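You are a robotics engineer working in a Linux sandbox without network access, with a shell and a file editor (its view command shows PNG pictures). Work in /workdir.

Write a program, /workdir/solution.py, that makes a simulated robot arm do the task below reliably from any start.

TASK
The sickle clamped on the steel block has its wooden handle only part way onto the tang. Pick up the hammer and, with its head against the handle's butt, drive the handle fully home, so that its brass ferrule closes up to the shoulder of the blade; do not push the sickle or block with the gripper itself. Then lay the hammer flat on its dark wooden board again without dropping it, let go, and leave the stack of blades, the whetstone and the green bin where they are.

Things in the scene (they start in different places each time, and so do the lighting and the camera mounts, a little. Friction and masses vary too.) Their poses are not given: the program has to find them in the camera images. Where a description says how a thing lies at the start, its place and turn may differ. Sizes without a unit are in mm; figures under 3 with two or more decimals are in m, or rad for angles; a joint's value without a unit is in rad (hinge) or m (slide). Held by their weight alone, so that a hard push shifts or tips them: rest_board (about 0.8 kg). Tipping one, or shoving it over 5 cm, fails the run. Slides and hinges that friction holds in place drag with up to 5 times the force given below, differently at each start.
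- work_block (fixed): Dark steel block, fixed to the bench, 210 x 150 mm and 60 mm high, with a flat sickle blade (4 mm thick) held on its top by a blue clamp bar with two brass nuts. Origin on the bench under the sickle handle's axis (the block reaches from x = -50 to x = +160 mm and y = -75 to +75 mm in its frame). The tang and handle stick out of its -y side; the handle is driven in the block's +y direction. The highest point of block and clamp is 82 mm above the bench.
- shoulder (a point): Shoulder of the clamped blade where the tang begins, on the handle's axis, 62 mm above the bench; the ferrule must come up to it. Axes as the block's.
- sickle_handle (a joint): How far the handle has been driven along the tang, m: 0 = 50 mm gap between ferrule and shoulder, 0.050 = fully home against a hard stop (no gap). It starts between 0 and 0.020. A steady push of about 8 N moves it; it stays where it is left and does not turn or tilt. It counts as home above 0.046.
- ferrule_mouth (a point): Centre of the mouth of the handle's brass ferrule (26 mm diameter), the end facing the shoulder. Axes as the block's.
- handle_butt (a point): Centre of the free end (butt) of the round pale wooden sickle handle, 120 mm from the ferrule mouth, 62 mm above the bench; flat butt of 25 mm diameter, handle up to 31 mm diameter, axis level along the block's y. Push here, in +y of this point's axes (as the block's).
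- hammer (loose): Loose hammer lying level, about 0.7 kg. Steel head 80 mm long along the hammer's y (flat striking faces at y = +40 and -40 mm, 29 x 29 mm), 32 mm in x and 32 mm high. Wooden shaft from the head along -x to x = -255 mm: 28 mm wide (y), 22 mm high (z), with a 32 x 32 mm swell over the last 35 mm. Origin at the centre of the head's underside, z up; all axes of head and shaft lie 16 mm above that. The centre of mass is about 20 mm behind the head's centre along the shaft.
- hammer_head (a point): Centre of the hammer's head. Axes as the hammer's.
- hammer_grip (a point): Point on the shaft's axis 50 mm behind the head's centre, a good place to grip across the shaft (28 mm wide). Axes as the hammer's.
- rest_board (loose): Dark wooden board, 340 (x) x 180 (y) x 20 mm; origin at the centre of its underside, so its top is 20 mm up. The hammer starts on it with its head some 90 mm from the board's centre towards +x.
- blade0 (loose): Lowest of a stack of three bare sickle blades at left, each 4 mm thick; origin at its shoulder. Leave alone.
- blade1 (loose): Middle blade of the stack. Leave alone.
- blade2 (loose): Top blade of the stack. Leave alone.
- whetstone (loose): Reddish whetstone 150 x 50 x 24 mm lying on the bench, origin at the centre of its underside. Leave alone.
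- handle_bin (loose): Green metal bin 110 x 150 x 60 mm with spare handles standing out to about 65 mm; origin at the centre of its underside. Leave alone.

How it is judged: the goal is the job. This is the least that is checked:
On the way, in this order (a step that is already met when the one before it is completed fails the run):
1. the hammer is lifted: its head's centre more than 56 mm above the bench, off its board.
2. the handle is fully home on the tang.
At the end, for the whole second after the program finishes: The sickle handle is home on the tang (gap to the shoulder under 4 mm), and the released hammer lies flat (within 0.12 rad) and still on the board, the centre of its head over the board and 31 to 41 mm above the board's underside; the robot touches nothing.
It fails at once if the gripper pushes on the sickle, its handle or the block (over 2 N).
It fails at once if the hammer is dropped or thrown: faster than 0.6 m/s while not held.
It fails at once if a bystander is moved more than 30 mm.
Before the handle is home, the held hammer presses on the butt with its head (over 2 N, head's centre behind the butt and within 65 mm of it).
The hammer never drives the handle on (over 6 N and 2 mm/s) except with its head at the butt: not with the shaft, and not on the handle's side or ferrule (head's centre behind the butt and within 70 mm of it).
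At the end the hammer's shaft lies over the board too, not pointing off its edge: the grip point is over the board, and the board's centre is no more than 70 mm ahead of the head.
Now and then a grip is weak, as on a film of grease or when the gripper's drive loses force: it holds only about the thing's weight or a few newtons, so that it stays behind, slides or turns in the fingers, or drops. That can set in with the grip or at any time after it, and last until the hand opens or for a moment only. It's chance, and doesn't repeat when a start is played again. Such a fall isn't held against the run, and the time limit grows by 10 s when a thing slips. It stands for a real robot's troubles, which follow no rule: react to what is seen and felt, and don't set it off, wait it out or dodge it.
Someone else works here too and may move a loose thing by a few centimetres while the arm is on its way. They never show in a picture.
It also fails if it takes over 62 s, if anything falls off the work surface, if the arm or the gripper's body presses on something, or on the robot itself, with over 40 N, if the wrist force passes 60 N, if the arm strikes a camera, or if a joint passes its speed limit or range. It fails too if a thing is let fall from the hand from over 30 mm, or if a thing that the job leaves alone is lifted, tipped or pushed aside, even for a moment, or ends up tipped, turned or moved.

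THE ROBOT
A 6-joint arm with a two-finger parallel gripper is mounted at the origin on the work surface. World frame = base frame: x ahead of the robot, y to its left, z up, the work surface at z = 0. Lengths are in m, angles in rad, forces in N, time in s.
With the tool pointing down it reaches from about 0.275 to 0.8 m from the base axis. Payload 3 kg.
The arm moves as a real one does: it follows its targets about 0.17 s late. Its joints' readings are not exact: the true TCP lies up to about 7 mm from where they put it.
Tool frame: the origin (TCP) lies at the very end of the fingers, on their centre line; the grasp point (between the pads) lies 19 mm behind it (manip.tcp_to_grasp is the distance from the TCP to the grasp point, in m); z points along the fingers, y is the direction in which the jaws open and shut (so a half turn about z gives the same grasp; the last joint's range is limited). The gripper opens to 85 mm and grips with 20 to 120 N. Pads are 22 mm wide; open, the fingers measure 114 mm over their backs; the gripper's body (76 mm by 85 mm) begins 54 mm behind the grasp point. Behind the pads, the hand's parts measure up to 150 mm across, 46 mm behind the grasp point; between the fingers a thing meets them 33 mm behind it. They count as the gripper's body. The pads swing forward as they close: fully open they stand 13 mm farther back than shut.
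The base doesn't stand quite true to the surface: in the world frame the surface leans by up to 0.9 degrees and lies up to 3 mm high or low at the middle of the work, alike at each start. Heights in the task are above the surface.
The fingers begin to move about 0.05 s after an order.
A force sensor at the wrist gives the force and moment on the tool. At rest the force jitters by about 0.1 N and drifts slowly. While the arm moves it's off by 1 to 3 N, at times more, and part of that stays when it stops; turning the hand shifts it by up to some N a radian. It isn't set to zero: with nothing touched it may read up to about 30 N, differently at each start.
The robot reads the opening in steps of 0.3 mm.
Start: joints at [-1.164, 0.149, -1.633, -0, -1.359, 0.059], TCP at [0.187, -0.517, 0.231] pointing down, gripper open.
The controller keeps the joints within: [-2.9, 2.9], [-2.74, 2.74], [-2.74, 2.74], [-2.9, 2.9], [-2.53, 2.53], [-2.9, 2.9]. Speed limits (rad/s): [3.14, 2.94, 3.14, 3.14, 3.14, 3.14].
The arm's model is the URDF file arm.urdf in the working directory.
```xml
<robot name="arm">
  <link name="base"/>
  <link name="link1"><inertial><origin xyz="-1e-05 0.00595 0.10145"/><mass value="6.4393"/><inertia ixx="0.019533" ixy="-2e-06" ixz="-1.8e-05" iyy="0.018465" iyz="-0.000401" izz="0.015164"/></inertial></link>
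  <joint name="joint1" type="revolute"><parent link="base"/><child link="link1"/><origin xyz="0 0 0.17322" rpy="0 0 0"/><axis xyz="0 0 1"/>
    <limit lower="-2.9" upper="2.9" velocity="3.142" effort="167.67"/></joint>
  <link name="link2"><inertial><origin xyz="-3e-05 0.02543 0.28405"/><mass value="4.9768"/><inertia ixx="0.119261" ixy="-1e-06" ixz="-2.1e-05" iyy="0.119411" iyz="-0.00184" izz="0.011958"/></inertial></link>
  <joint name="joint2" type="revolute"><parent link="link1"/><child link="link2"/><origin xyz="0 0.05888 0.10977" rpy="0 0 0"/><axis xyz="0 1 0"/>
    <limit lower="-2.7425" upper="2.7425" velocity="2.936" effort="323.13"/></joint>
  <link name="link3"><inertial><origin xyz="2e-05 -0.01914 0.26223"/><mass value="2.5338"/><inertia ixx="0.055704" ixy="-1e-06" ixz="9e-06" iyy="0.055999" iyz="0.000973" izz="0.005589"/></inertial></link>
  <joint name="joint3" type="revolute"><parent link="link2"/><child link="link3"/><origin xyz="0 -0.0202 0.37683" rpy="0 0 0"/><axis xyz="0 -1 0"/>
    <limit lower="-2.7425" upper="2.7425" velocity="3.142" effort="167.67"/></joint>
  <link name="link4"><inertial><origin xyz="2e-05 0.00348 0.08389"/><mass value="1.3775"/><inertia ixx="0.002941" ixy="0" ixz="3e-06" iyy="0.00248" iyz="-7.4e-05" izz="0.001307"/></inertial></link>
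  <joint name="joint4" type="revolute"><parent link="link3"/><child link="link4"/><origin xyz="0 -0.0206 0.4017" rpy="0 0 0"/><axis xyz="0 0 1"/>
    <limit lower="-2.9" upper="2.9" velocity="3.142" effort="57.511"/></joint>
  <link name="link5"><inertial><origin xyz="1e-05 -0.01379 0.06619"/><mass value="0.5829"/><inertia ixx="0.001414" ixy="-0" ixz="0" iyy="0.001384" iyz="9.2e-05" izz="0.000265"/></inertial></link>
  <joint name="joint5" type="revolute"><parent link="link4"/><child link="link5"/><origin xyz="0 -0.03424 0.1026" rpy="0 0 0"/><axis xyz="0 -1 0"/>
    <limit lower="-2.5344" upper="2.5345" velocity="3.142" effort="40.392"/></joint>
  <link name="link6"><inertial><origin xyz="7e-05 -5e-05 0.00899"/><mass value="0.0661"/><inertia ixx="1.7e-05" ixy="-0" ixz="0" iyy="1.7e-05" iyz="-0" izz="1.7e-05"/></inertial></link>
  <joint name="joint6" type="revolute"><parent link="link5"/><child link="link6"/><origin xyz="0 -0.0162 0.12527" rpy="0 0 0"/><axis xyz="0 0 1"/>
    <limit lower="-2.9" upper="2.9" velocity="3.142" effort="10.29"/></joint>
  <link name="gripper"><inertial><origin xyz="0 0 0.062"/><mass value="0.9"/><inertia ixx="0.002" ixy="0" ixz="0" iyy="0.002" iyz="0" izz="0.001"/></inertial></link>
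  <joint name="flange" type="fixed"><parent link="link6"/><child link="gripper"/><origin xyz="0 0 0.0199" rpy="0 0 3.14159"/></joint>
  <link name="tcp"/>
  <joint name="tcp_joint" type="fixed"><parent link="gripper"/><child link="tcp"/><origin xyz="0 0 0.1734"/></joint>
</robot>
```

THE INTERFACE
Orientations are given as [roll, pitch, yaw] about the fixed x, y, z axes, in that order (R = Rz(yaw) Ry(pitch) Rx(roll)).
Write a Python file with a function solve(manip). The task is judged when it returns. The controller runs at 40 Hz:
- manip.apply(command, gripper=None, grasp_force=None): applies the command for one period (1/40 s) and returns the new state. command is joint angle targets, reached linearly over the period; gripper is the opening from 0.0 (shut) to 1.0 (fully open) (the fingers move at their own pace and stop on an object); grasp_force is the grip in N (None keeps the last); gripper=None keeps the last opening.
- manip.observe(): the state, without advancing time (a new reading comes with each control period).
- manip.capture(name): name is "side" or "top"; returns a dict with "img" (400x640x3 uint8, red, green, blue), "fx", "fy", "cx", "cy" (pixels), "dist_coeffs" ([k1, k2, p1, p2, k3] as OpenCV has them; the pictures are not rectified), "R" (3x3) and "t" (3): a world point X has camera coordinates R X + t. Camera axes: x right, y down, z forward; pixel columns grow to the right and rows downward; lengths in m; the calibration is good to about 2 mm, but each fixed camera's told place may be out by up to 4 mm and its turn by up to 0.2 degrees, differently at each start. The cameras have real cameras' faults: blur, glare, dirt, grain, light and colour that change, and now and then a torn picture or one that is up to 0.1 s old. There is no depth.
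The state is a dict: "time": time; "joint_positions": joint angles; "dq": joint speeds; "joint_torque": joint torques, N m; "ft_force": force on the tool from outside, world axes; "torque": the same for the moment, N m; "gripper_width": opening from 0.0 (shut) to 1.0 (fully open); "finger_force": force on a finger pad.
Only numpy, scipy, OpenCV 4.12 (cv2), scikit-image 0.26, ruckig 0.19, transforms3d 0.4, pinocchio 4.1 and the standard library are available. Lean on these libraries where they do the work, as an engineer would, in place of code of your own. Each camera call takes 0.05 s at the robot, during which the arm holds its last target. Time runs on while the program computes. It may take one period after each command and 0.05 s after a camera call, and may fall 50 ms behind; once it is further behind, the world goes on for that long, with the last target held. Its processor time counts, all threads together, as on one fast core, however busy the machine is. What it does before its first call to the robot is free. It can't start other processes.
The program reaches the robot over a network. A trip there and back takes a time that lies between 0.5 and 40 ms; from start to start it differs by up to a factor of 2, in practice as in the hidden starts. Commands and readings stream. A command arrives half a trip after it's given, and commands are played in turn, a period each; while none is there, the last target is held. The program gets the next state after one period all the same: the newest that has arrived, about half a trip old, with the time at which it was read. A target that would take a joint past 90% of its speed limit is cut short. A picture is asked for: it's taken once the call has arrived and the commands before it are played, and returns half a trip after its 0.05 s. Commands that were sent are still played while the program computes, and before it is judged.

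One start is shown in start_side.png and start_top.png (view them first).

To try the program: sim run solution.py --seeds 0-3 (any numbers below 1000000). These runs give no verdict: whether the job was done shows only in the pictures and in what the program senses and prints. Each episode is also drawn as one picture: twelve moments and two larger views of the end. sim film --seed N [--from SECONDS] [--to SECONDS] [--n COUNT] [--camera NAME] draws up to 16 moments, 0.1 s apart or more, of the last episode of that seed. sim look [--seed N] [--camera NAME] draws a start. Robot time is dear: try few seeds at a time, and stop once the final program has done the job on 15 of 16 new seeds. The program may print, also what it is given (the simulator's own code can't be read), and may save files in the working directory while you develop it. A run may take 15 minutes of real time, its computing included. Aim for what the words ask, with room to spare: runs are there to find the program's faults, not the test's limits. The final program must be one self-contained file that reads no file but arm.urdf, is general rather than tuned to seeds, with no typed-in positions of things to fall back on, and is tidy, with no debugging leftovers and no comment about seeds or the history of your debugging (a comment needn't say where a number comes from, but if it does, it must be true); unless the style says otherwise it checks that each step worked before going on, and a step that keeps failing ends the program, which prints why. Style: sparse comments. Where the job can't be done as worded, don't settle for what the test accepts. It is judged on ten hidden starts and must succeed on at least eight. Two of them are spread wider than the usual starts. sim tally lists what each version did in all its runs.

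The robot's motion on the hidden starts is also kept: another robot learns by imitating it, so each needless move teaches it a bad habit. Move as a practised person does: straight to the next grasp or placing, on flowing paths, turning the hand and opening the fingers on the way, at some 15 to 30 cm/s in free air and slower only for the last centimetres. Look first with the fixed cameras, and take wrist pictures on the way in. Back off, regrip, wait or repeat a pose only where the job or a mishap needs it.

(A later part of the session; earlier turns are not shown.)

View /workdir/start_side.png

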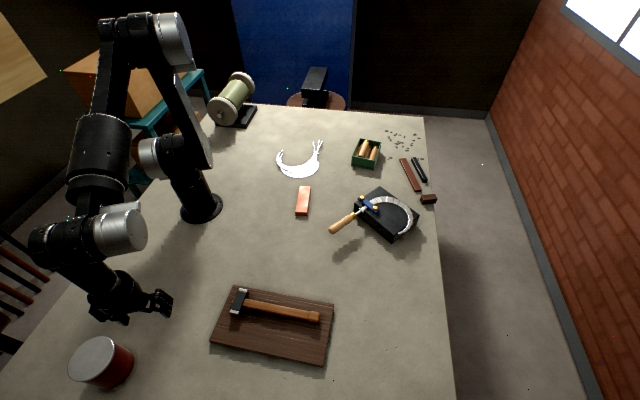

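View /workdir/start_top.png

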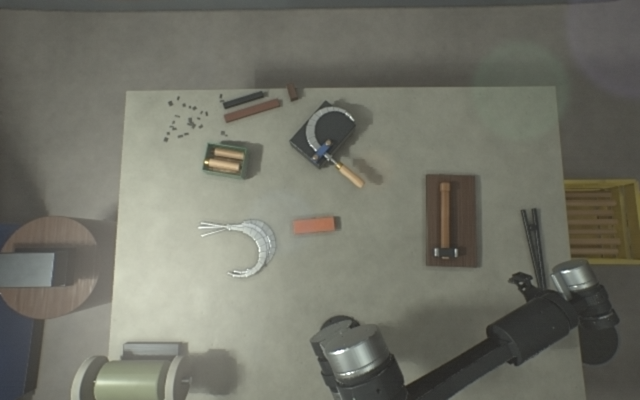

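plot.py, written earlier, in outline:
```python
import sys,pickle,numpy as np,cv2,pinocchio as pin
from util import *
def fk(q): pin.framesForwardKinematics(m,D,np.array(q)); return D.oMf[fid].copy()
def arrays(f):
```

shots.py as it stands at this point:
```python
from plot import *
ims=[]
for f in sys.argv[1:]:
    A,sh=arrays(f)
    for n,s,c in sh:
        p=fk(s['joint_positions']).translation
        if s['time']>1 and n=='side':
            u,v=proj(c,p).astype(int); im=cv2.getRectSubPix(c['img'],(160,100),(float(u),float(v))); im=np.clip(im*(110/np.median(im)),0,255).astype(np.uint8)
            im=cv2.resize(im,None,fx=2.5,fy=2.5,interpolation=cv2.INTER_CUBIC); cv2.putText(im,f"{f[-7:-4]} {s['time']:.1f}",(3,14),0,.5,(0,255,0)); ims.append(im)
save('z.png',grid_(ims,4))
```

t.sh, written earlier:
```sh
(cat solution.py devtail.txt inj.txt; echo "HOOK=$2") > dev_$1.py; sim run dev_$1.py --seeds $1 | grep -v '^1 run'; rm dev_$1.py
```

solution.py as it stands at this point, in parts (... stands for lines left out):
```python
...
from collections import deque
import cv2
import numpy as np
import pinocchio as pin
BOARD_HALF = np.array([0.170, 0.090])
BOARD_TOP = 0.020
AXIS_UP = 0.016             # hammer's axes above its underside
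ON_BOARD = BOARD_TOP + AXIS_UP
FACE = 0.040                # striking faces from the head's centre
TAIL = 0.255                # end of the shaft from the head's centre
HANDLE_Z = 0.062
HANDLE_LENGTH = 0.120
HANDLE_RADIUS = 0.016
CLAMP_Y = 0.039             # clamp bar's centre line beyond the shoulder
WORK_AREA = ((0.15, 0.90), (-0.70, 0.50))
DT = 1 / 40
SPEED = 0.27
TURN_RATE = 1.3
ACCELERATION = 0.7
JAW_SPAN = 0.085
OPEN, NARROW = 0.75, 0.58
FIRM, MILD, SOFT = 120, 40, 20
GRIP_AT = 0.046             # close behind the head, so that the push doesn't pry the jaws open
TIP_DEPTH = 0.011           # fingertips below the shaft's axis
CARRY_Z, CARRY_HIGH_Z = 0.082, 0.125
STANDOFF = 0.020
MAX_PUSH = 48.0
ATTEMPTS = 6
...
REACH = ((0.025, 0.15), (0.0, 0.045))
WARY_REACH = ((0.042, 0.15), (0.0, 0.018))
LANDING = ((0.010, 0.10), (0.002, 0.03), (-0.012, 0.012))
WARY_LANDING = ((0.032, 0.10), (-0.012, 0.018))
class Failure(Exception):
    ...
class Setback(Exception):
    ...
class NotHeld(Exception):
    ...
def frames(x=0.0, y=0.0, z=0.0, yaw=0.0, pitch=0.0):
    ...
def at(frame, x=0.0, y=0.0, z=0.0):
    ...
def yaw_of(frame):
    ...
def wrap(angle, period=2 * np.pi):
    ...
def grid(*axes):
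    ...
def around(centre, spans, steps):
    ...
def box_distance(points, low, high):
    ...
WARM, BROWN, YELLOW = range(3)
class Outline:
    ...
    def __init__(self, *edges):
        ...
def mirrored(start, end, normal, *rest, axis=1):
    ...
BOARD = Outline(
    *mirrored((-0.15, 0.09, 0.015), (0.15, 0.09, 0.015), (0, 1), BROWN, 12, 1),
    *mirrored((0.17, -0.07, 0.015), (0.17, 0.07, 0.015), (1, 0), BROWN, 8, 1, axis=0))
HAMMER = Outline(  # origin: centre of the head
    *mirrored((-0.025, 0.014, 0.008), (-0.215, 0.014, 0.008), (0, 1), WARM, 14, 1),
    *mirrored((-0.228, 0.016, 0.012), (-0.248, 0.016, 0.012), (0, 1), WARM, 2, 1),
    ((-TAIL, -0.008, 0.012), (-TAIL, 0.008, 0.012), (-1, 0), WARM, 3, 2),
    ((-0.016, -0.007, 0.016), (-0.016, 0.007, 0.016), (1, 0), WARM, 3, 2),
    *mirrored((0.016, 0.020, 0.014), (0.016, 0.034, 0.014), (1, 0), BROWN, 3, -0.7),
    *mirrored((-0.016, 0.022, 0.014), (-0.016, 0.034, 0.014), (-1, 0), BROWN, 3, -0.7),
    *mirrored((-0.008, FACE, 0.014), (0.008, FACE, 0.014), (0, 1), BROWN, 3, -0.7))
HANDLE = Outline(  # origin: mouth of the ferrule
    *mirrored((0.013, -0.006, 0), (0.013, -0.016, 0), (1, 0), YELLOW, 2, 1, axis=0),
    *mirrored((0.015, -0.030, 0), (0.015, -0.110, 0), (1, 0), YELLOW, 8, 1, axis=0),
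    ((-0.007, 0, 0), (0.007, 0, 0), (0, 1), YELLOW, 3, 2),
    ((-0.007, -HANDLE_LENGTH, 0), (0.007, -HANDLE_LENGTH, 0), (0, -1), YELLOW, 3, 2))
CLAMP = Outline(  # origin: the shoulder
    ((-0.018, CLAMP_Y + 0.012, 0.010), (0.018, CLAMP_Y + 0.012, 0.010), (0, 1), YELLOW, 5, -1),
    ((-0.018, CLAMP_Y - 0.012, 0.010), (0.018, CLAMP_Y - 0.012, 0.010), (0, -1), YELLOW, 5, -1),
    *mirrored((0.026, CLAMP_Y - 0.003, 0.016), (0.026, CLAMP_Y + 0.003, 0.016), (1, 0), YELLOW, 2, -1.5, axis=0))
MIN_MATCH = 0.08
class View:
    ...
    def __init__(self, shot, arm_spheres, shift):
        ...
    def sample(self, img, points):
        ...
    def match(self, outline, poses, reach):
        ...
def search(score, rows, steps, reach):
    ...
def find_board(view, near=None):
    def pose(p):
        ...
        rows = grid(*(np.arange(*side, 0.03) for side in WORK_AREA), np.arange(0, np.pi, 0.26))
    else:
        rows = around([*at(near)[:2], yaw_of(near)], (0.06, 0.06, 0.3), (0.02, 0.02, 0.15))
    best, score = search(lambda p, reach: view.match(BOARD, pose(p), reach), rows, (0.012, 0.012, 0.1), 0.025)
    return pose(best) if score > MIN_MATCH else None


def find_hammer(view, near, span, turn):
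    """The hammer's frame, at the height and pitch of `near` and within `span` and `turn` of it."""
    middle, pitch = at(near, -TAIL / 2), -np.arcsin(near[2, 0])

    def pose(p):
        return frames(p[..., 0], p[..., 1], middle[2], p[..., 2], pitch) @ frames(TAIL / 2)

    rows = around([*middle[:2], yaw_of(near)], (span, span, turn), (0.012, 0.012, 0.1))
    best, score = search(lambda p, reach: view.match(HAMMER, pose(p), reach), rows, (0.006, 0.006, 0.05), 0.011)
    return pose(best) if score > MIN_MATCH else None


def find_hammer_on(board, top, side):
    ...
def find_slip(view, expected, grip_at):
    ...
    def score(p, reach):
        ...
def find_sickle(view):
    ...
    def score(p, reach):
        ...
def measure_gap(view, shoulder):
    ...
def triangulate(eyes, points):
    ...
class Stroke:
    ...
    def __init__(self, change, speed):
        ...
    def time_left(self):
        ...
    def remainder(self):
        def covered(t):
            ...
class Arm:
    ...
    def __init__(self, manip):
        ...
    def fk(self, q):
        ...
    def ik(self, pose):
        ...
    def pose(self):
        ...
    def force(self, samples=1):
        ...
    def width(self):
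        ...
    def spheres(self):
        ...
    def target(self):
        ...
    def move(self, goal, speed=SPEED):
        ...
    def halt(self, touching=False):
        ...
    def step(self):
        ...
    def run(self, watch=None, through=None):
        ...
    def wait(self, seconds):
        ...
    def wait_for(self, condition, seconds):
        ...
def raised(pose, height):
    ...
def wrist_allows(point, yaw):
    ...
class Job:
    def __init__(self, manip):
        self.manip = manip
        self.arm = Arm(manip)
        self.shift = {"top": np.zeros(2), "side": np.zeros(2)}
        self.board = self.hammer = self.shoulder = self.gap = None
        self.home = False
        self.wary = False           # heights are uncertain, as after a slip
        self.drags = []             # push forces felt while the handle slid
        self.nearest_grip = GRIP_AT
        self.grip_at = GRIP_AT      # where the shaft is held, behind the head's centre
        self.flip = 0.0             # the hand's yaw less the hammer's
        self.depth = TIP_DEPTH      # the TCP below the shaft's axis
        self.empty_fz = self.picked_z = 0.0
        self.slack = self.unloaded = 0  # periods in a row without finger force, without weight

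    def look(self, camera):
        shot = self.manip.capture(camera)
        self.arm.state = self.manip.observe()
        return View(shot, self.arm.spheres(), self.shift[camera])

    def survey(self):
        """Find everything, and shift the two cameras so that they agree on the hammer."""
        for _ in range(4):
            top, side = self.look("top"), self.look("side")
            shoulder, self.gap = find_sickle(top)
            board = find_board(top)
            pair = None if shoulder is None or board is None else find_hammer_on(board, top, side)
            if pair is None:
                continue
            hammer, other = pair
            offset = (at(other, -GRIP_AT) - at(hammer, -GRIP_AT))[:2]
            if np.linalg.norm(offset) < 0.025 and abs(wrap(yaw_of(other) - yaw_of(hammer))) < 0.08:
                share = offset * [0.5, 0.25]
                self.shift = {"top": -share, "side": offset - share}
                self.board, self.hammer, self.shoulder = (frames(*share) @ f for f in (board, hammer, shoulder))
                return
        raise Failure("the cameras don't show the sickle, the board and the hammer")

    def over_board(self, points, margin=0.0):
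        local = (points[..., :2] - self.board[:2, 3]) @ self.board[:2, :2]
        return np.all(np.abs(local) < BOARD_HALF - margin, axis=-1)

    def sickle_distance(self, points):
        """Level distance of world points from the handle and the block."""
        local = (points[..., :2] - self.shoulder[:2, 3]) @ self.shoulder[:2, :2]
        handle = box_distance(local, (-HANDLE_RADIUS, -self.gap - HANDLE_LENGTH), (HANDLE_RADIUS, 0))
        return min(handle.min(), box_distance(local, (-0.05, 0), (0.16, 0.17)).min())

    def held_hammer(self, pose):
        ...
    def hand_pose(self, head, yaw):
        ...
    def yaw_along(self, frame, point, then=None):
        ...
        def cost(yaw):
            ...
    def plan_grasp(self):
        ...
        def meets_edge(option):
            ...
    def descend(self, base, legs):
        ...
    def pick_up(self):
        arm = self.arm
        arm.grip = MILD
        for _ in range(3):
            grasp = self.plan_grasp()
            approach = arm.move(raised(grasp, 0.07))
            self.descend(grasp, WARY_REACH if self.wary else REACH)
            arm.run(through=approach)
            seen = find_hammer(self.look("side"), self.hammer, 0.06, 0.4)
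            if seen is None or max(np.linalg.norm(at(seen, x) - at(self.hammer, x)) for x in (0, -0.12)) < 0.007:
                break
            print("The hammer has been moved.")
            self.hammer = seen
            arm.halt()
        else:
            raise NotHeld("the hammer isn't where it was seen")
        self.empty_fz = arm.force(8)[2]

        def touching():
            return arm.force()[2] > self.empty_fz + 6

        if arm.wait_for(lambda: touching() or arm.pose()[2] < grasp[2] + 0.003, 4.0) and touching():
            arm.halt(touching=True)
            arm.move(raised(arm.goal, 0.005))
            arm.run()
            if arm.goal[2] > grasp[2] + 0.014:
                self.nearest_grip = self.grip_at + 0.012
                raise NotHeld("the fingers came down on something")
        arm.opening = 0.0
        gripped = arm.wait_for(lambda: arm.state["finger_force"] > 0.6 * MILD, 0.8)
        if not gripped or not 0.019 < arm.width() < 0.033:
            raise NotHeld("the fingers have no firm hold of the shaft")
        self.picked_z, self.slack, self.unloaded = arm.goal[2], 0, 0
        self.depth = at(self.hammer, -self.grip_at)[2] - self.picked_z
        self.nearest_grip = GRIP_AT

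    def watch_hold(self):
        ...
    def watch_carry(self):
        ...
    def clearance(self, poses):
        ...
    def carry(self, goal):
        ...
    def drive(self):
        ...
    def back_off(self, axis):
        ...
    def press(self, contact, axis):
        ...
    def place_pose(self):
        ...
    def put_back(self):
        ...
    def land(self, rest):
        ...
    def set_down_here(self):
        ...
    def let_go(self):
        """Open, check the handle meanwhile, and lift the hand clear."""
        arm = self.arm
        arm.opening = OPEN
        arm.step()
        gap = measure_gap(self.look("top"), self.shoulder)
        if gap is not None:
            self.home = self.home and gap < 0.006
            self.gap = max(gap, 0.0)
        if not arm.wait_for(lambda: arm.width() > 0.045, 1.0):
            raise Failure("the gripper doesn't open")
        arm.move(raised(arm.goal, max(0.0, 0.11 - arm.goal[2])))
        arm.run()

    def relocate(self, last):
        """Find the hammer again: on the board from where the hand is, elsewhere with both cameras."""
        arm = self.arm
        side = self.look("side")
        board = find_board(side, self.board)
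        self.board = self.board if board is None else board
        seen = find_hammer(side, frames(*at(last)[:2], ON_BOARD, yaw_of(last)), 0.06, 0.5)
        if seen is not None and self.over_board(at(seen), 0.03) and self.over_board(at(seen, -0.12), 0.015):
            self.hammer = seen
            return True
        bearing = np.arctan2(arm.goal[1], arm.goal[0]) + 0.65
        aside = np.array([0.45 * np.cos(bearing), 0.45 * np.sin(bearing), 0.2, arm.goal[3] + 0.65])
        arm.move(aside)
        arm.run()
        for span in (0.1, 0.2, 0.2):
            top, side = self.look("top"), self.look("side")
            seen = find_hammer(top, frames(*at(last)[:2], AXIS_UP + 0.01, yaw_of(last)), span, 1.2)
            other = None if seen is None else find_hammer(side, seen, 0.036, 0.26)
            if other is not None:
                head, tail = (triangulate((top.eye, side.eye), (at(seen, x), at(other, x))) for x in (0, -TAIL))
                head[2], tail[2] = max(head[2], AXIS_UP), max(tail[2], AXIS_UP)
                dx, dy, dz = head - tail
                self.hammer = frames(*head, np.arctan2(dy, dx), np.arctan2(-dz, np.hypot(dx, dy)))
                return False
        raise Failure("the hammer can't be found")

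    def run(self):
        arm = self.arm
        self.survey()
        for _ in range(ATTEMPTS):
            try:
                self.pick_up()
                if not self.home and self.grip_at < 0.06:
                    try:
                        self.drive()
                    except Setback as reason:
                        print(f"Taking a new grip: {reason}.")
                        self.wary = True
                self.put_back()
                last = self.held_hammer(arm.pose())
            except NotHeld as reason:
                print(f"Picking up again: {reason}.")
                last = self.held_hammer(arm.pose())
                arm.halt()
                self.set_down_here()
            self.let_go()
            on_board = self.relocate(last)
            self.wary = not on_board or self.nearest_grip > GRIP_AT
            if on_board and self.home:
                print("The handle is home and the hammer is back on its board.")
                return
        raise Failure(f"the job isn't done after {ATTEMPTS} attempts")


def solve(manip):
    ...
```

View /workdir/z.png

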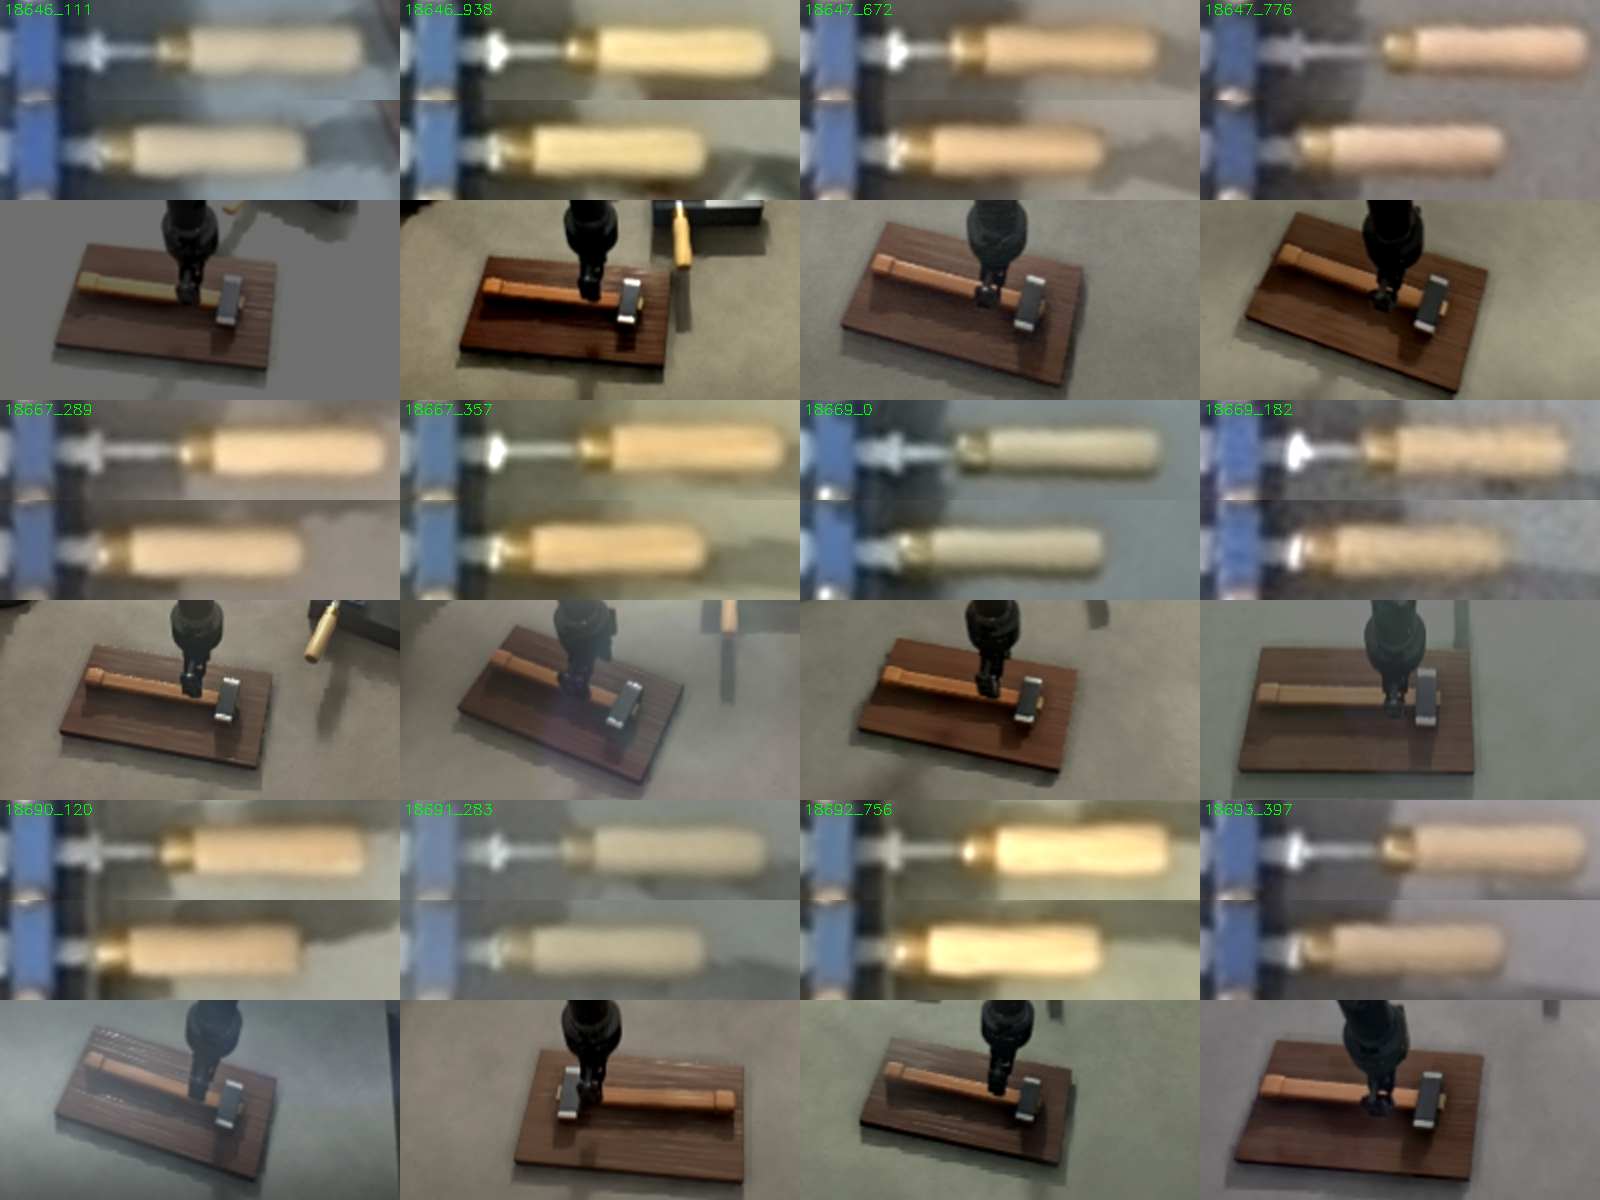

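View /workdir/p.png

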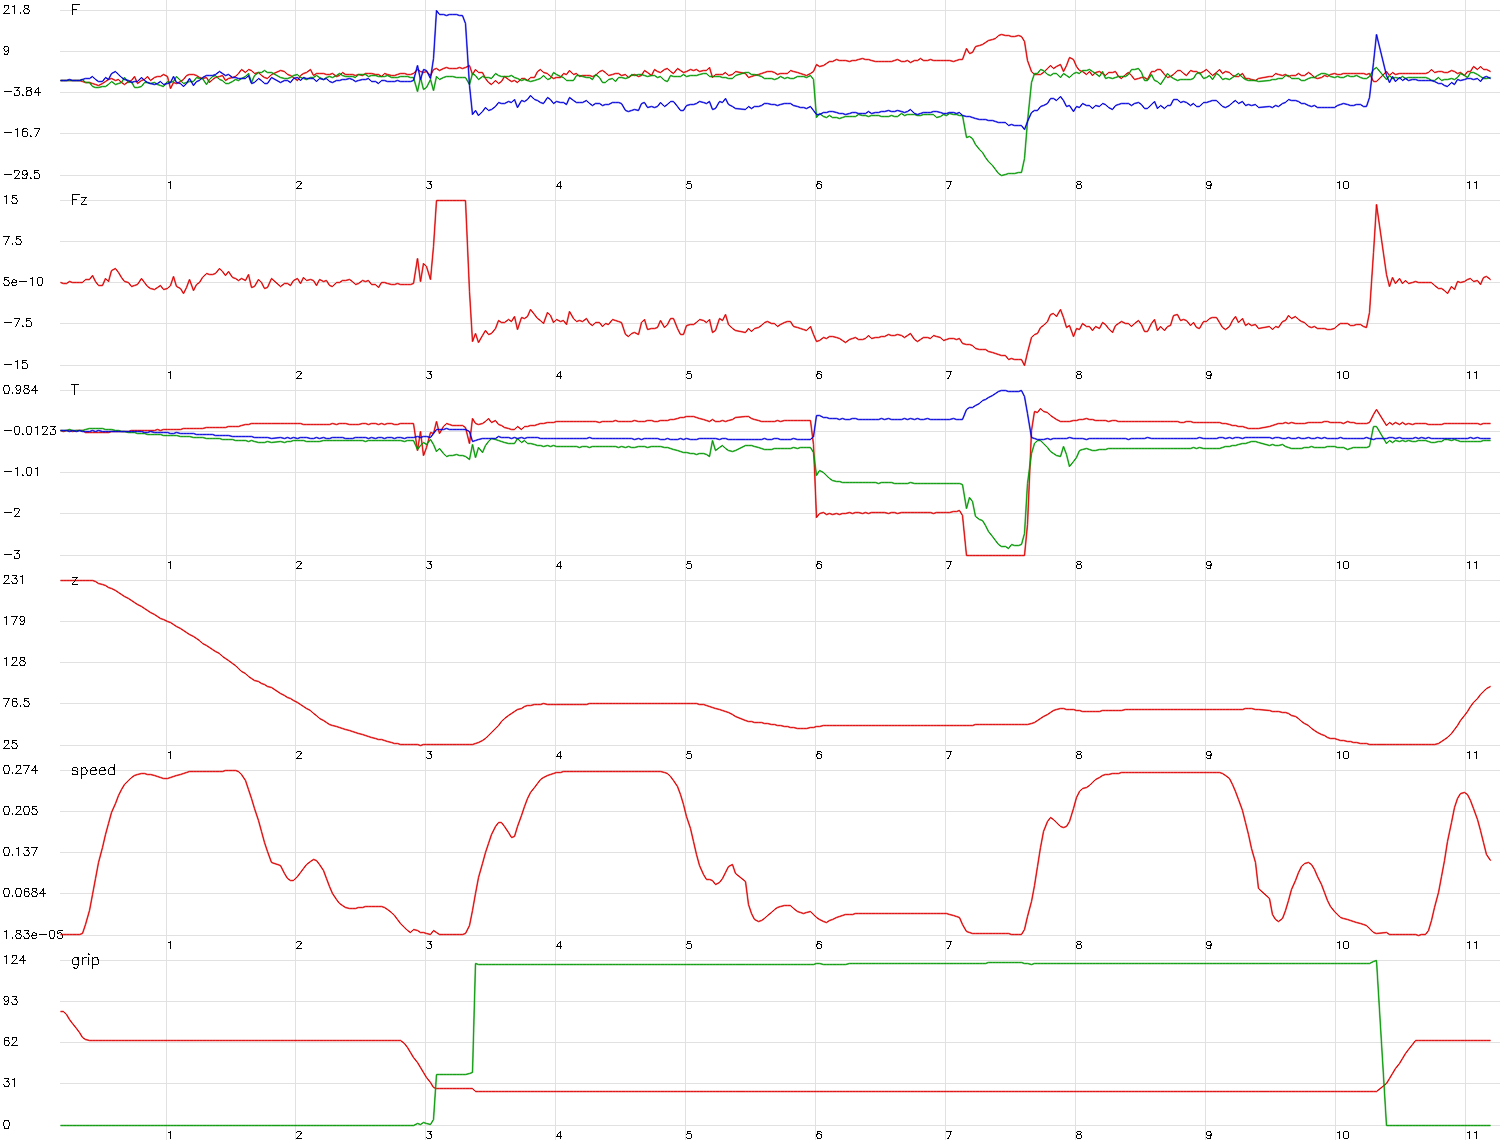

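```bash
cd /workdir; cat > ts2.py <<'E'
from plot import *
import solution as S, glob
np.set_printoptions(precision=2,suppress=True,linewidth=200)
class M:
    def __init__(s,sh): s.sh=sh
    def observe(s): return s.sh[0][1]
    def capture(s,n): return [c for m,_,c in s.sh if m==n][0]
S.MIN_MATCH=0.01
H0=S.HANDLE
def handle(wf,wb): return S.Outline(*S.mirrored((0.013, -0.006, 0), (0.013, -0.016, 0), (1, 0), 2, 2, 1, axis=0),*S.mirrored((0.015, -0.030, 0), (0.015, -0.110, 0), (1, 0), 2, 8, 1, axis=0),((-0.007, 0, 0), (0.007, 0, 0), (0, 1), 2, 3, wf),((-0.007, -.12, 0), (0.007, -.12, 0), (0, -1), 2, 3, wb))
for f in sorted(glob.glob('logs/186[4-9]*')+glob.glob('logs/1795*')):
    A,sh=arrays(f); j=S.Job(M(sh)); j.survey(); sides=[x for x in sh if x[0]=='side']; o=[]
    def V(x,n='side'): j.arm.state=x[1]; return S.View(x[2],j.arm.spheres(),j.shift[n])
    for x,span in ((sides[0],.03),(sides[1],.06),(sides[-1],.1)):
        v=V(x); h=S.find_hammer(v,j.hammer,span,.5); o.append(v.match(S.HAMMER,h[None],.004)[0])
    v=V(sides[2]); far=j.hammer.copy(); far[1,3]-=.03; h=S.find_hammer(v,far,.09,.5); o.append(0 if h is None else v.match(S.HAMMER,h[None],.004)[0])
    g=[]
    for w in ((2,2),(1,4),(.3,4)):
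        S.HANDLE=handle(*w); tops=[x for x in sh if x[0]=='top']; sho,g0=S.find_sickle(V(tops[0],'top')); g+=[g0*1e3,1e3*S.measure_gap(V(tops[-1],'top'),sho)]
    S.HANDLE=H0
    print(f,round(o[0],2),np.array(o[1:])/o[0],np.array(g))
E
python ts2.py
```

```text
logs/17950_290.pkl 0.46 [0.92 0.89 0.3 ] [38.   1.  40.   1.5 40.   1.5]
logs/17950_756.pkl 0.46 [1.   0.89 0.41] [49.   1.  49.   1.5 49.   2. ]
logs/17951_889.pkl 0.46 [0.91 1.05 0.35] [33.  -0.5 33.  -0.5 33.   0.5]
logs/17951_998.pkl 0.58 [0.9  0.94 0.25] [44.  -0.5 44.   0.5 45.   1.5]
logs/18646_111.pkl 0.34 [1.01 0.97 0.35] [34.  1. 35.  2. 36.  2.]
logs/18646_938.pkl 0.51 [0.99 1.07 0.9 ] [40.   0.5 40.   1.5 40.   1.5]
logs/18647_672.pkl 0.38 [1.02 1.12 0.38] [34.   1.  34.   1.5 34.   1.5]
logs/18647_776.pkl 0.47 [0.97 1.07 0.38] [50.   0.5 51.   0.5 51.   1. ]
logs/18667_289.pkl 0.37 [1.01 0.96 0.85] [52.   2.  52.   1.5 53.   2. ]
logs/18667_357.pkl 0.27 [0.94 0.88 0.68] [52.   0.5 53.   2.  53.   5. ]
logs/18669_0.pkl 0.54 [1.   0.98 0.31] [34.  -0.5 34.  -0.5 34.  -0.5]
logs/18669_182.pkl 0.32 [0.98 0.93 0.39] [38.   2.  39.   3.5 39.   3.5]
logs/18690_120.pkl 0.31 [0.76 0.92 0.35] [38.   0.  38.   1.  40.   2.5]
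logs/18691_283.pkl 0.45 [0.87 0.87 0.33] [37.   2.5 37.   2.5 37.   2.5]
logs/18692_756.pkl 0.47 [0.98 0.91 0.22] [44.  3. 45.  4. 44.  4.]
logs/18693_397.pkl 0.49 [0.96 1.04 0.35] [50.   0.5 50.   0.5 51.   0.5]
```

```bash
cd /workdir; python - <<'E'
s=open('solution.py').read()
def rep(a,b):
    global s
    assert s.count(a)==1,a
    s=s.replace(a,b)
def between(a,b,new):
    global s
    i=s.index(a); j=s.index(b,i); s=s[:i]+new+s[j:]
rep("def find_hammer(view, near, span, turn):","def find_hammer(view, near, span, turn, floor=MIN_MATCH):")
rep('''(0.006, 0.006, 0.05), 0.011)
    return pose(best) if score > MIN_MATCH else None''','''(0.006, 0.006, 0.05), 0.011)
    return pose(best) if score > floor else None''')
between("    def survey(self):","    def over_board(",'''    def survey(self):
        """Find everything in two pictures that agree, and shift the cameras so that they match on the hammer."""
        for _ in range(4):
            top, side = self.look("top"), self.look("side")
            shoulder, self.gap = find_sickle(top)
            board = find_board(top)
            pair = None if shoulder is None or board is None else find_hammer_on(board, top, side)
            if pair is None:
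                continue
            hammer, other = pair
            offset = (at(other, -GRIP_AT) - at(hammer, -GRIP_AT))[:2]
            if np.linalg.norm(offset) > 0.028 or abs(wrap(yaw_of(other) - yaw_of(hammer))) > 0.1:
                continue
            again, _ = find_sickle(self.look("top"))
            if again is None or np.linalg.norm(at(again, y=-0.1) - at(shoulder, y=-0.1)) > 0.006:
                continue
            share = offset * [0.5, 0.25]  # along y the offset is partly parallax, so the top camera counts more
            self.shift = {"top": -share, "side": offset - share}
            self.board, self.hammer, self.shoulder = (frames(*share) @ f for f in (board, hammer, shoulder))
            self.side_floor = 0.55 * side.match(HAMMER, other[None], 0.004)[0]
            return
        raise Failure("the cameras don't show the sickle, the board and the hammer")

''')
rep("        self.board = self.hammer","        self.side_floor = MIN_MATCH  # least match that counts as the hammer in the side camera\n        self.board = self.hammer")
rep('''self.hammer, 0.06, 0.4)
            if seen is None or max(''','''self.hammer, 0.07, 0.4, self.side_floor)
            if seen is None:
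                arm.halt()
                arm.move(raised(grasp, 0.05))
                self.descend(grasp, WARY_REACH)
                break
            if max(''')
between("    def relocate(","    def run(self):\n        arm = self.arm\n        self.survey",'''    def lies_on_board(self, hammer):
        head, middle = at(hammer), at(hammer, -0.12)
        level = abs(head[2] - ON_BOARD) < 0.008 and abs(middle[2] - ON_BOARD) < 0.008
        return level and self.over_board(head, 0.03) and self.over_board(middle, 0.015)

    def relocate(self, last):
        """Find the hammer again: on the board from where the hand is, elsewhere with the arm out of the way."""
        arm = self.arm
        side = self.look("side")
        board = find_board(side, self.board)
        self.board = self.board if board is None else board
        seen = find_hammer(side, frames(*at(last)[:2], ON_BOARD, yaw_of(last)), 0.1, 0.5, self.side_floor)
        if seen is not None and self.lies_on_board(seen):
            return seen
        bearing = np.arctan2(arm.goal[1], arm.goal[0]) + 0.65
        arm.move(np.array([0.45 * np.cos(bearing), 0.45 * np.sin(bearing), 0.2, arm.goal[3] + 0.65]))
        arm.run()
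        for span in (0.13, 0.25, 0.25):
            top, side = self.look("top"), self.look("side")
            seen = find_hammer(top, frames(*at(last)[:2], AXIS_UP + 0.01, yaw_of(last)), span, 1.2)
            other = None if seen is None else find_hammer(side, seen, 0.036, 0.26, 0.75 * self.side_floor)
            if other is not None:
                head, tail = (triangulate((top.eye, side.eye), (at(seen, x), at(other, x))) for x in (0, -TAIL))
                head[2], tail[2] = max(head[2], AXIS_UP), max(tail[2], AXIS_UP)
                dx, dy, dz = head - tail
                return frames(*head, np.arctan2(dy, dx), np.arctan2(-dz, np.hypot(dx, dy)))
        raise Failure("the hammer can't be found")

''')
rep("            on_board = self.relocate(last)\n","            self.hammer = self.relocate(last)\n            on_board = self.lies_on_board(self.hammer)\n")
rep("gap < 0.006","gap < 0.007")
open('solution.py','w').write(s)
E
cat >> inj.txt <<'E'
def belief(dh,db):
    f=Job.survey
    def g(self):
        f(self); self.hammer=self.hammer@frames(*dh); self.board=self.board@frames(*db); print('  INJECT belief')
    Job.survey=g
def repush():
    f=Job.let_go; st={}
    def g(self):
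        f(self)
        if not st: st[1]=1; self.home=False; self.drags=[]; print('  INJECT repush')
    Job.let_go=g
def nod():
    st={'s':0}
    def hook(g,f):
        if PH.get('phase')=='drive' and st['s']<3 and _now()-PH['t0']>.8:
            st['s']+=1; return .33,f
        return g,f
    return hook
E
(sh t.sh 13 "belief((.03,-.025,0,.2),(.03,.03,0,.1))" > o1 & sh t.sh 14 "persist('drive',0.0,.345)" >o2 & sh t.sh 15 "repush()" > o3 & sh t.sh 16 "nod()" > o4; wait); cat o1 o2 o3 o4 | grep -v -e drawn -e printed -e find_sickle -e find_hammer_on | sed 's/(forces.*limit)//'
```

```text
seed 13: ran (15.58 s, 0.05 s of it while the program computed)
  peaks : {'wrist_N': 35.76, 'joint_speed': 0.28}
      INJECT belief
      0.0 grasp [ 0.5852 -0.4193  0.025   0.035 ] 0.046 0.75
    The hammer has been moved.
      2.2 grasp [ 0.5632 -0.38    0.025  -0.165 ] 0.046 0.75
    Picking up again: the hammer has slipped out of the fingers.
      4.6 measure_gap 0.04800000000000005
      5.4 grasp [ 0.561  -0.3679  0.025  -0.1618] 0.046 0.75
      8.7 find_slip [0. 0.]
      13.3 measure_gap 0.001000000000000006
    The handle is home and the hammer is back on its board.
    logs/18859_299.pkl
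      drag 12.9
seed 14: ran (14.97 s, 0.05 s of it while the program computed)
  peaks : {'wrist_N': 34.21, 'joint_speed': 0.18}
      0.0 grasp [ 0.6259 -0.2481  0.025   0.0375] 0.046 0.75
      INJECT weak 3.86
    Picking up again: the fingers have lost their force.
      5.2 measure_gap 0.03900000000000004
      6.0 grasp [ 0.6255 -0.2412  0.025   0.0256] 0.046 0.75
      8.8 find_slip [0. 0.]
      12.8 measure_gap 0.0015000000000000065
    The handle is home and the hammer is back on its board.
    logs/18847_324.pkl
      drag 9.4
seed 15: ran (20.78 s, 0.05 s of it while the program computed)
  peaks : {'wrist_N': 52.1, 'joint_speed': 0.21}
      0.0 grasp [ 0.4572 -0.4126  0.025   0.0062] 0.046 0.75
      4.9 find_slip [0. 0.]
      9.7 measure_gap 5.204170427930421e-18
      INJECT repush
      10.5 grasp [ 0.4531 -0.4177  0.025  -0.0193] 0.046 0.75
      14.2 find_slip [0. 0.]
      18.6 measure_gap -0.0004999999999999952
    The handle is home and the hammer is back on its board.
    logs/18859_611.pkl
      drag []
seed 16: stopped at 8.77 s: the force at the wrist passed 60 N (8.77 s, 0.05 s of it while the program computed)
  peaks : {'wrist_N': 63.84, 'joint_speed': 0.35}
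      0.0 grasp [ 0.4884 -0.1844  0.025  -0.0816] 0.046 0.75
      4.9 find_slip [0. 0.]
    logs/18838_156.pkl
      drag 13.1
```

```bash
cd /workdir; python plot.py logs/18859_299.pkl 1.5 7; mv p.png p1.png; python plot.py logs/18838_156.pkl; python shots.py logs/18838_156.pkl logs/18859_299.pkl; python - <<'E'
from plot import *
np.set_printoptions(precision=2,suppress=True,linewidth=200)
A,sh=arrays('logs/18838_156.pkl')
for i in range(-22,0): print(A['time'][i].round(2),(A['c'][i]*1e3),(A['p'][i]*1e3),A['ft_force'][i]-A['ft_force'][0],A['torque'][i]-A['torque'][0],A['finger_force'][i].round())
E
```

View /workdir/p.png

View /workdir/p1.png

View /workdir/z.png

```text
8.19 [ 501.47 -193.25   64.57] [ 508.86 -183.64   71.01] [ 2.68 -0.72 -6.3 ] [-0.32 -0.15  0.23] 121.0
8.22 [ 501.47 -193.25   62.07] [ 507.32 -185.71   70.8 ] [ 2.26 -0.22 -6.61] [-0.31 -0.16  0.23] 121.0
8.29 [ 501.47 -193.25   59.57] [ 504.8  -189.82   68.69] [ 1.49  0.93 -7.78] [-0.22 -0.15  0.21] 121.0
8.32 [ 501.47 -193.25   57.07] [ 504.54 -190.71   67.91] [ 2.16  1.4  -7.5 ] [-0.24 -0.26  0.22] 121.0
8.34 [ 501.47 -193.25   54.57] [ 504.37 -191.37   67.17] [ 1.64  0.65 -7.6 ] [-0.28 -0.23  0.23] 121.0
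8.37 [ 501.47 -193.25   52.07] [ 504.31 -191.76   66.5 ] [ 2.61  1.22 -7.29] [-0.22 -0.26  0.22] 121.0
8.39 [ 501.47 -193.25   49.57] [ 504.36 -192.02   65.79] [ 2.55  0.75 -5.83] [-0.21 -0.27  0.22] 121.0
8.42 [ 501.47 -193.25   47.07] [ 504.44 -192.21   64.75] [ 2.11  1.23 -6.36] [-0.16 -0.23  0.22] 121.0
8.44 [ 501.47 -193.25   44.57] [ 504.52 -192.4    63.32] [ 2.59  1.55 -6.37] [-0.17 -0.27  0.21] 121.0
8.47 [ 501.47 -193.25   42.07] [ 504.54 -192.58   61.46] [ 2.35  1.49 -7.  ] [-0.18 -0.28  0.21] 121.0
8.49 [ 501.47 -193.25   39.64] [ 504.49 -192.73   59.22] [ 2.25  1.74 -7.32] [-0.19 -0.29  0.22] 121.0
8.52 [ 501.47 -193.25   37.48] [ 504.33 -192.84   56.67] [ 3.06  1.35 -7.17] [-0.18 -0.3   0.21] 121.0
8.54 [ 501.47 -193.25   35.71] [ 504.07 -192.91   53.89] [ 2.68  1.12 -6.79] [-0.19 -0.3   0.22] 121.0
8.57 [ 501.47 -193.25   34.37] [ 503.73 -192.93   50.97] [ 2.5   1.39 -8.06] [-0.19 -0.28  0.21] 121.0
8.59 [ 501.47 -193.25   33.4 ] [ 503.34 -192.93   48.03] [ 2.77  1.84 -7.16] [-0.18 -0.28  0.22] 121.0
8.62 [ 501.47 -193.25   32.62] [ 502.94 -192.9    45.16] [ 2.87  2.23 -7.26] [-0.17 -0.27  0.21] 121.0
8.64 [ 501.47 -193.25   31.87] [ 502.53 -192.87   42.46] [ 3.3   1.53 -8.39] [-0.19 -0.28  0.21] 121.0
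8.67 [ 501.47 -193.25   31.12] [ 502.15 -192.84   40.03] [ 3.18  1.3  -8.06] [-0.18 -0.26  0.21] 121.0
8.69 [ 501.47 -193.25   30.37] [ 501.82 -192.82   37.9 ] [ 3.72  1.53 -9.29] [-0.18 -0.26  0.22] 121.0
8.72 [ 501.47 -193.25   29.62] [ 501.78 -192.91   36.35] [ 5.08  2.59 12.22] [0.04 0.01 0.21] 123.0
8.74 [ 501.78 -192.91   36.35] [ 502.   -193.07   36.14] [-7.97  9.11 82.03] [1.5  2.33 0.23] 132.0
8.77 [ 501.78 -192.91   36.35] [ 502.02 -193.07   36.09] [-11.26   9.52  81.5 ] [1.54 2.86 0.22] 132.0
```

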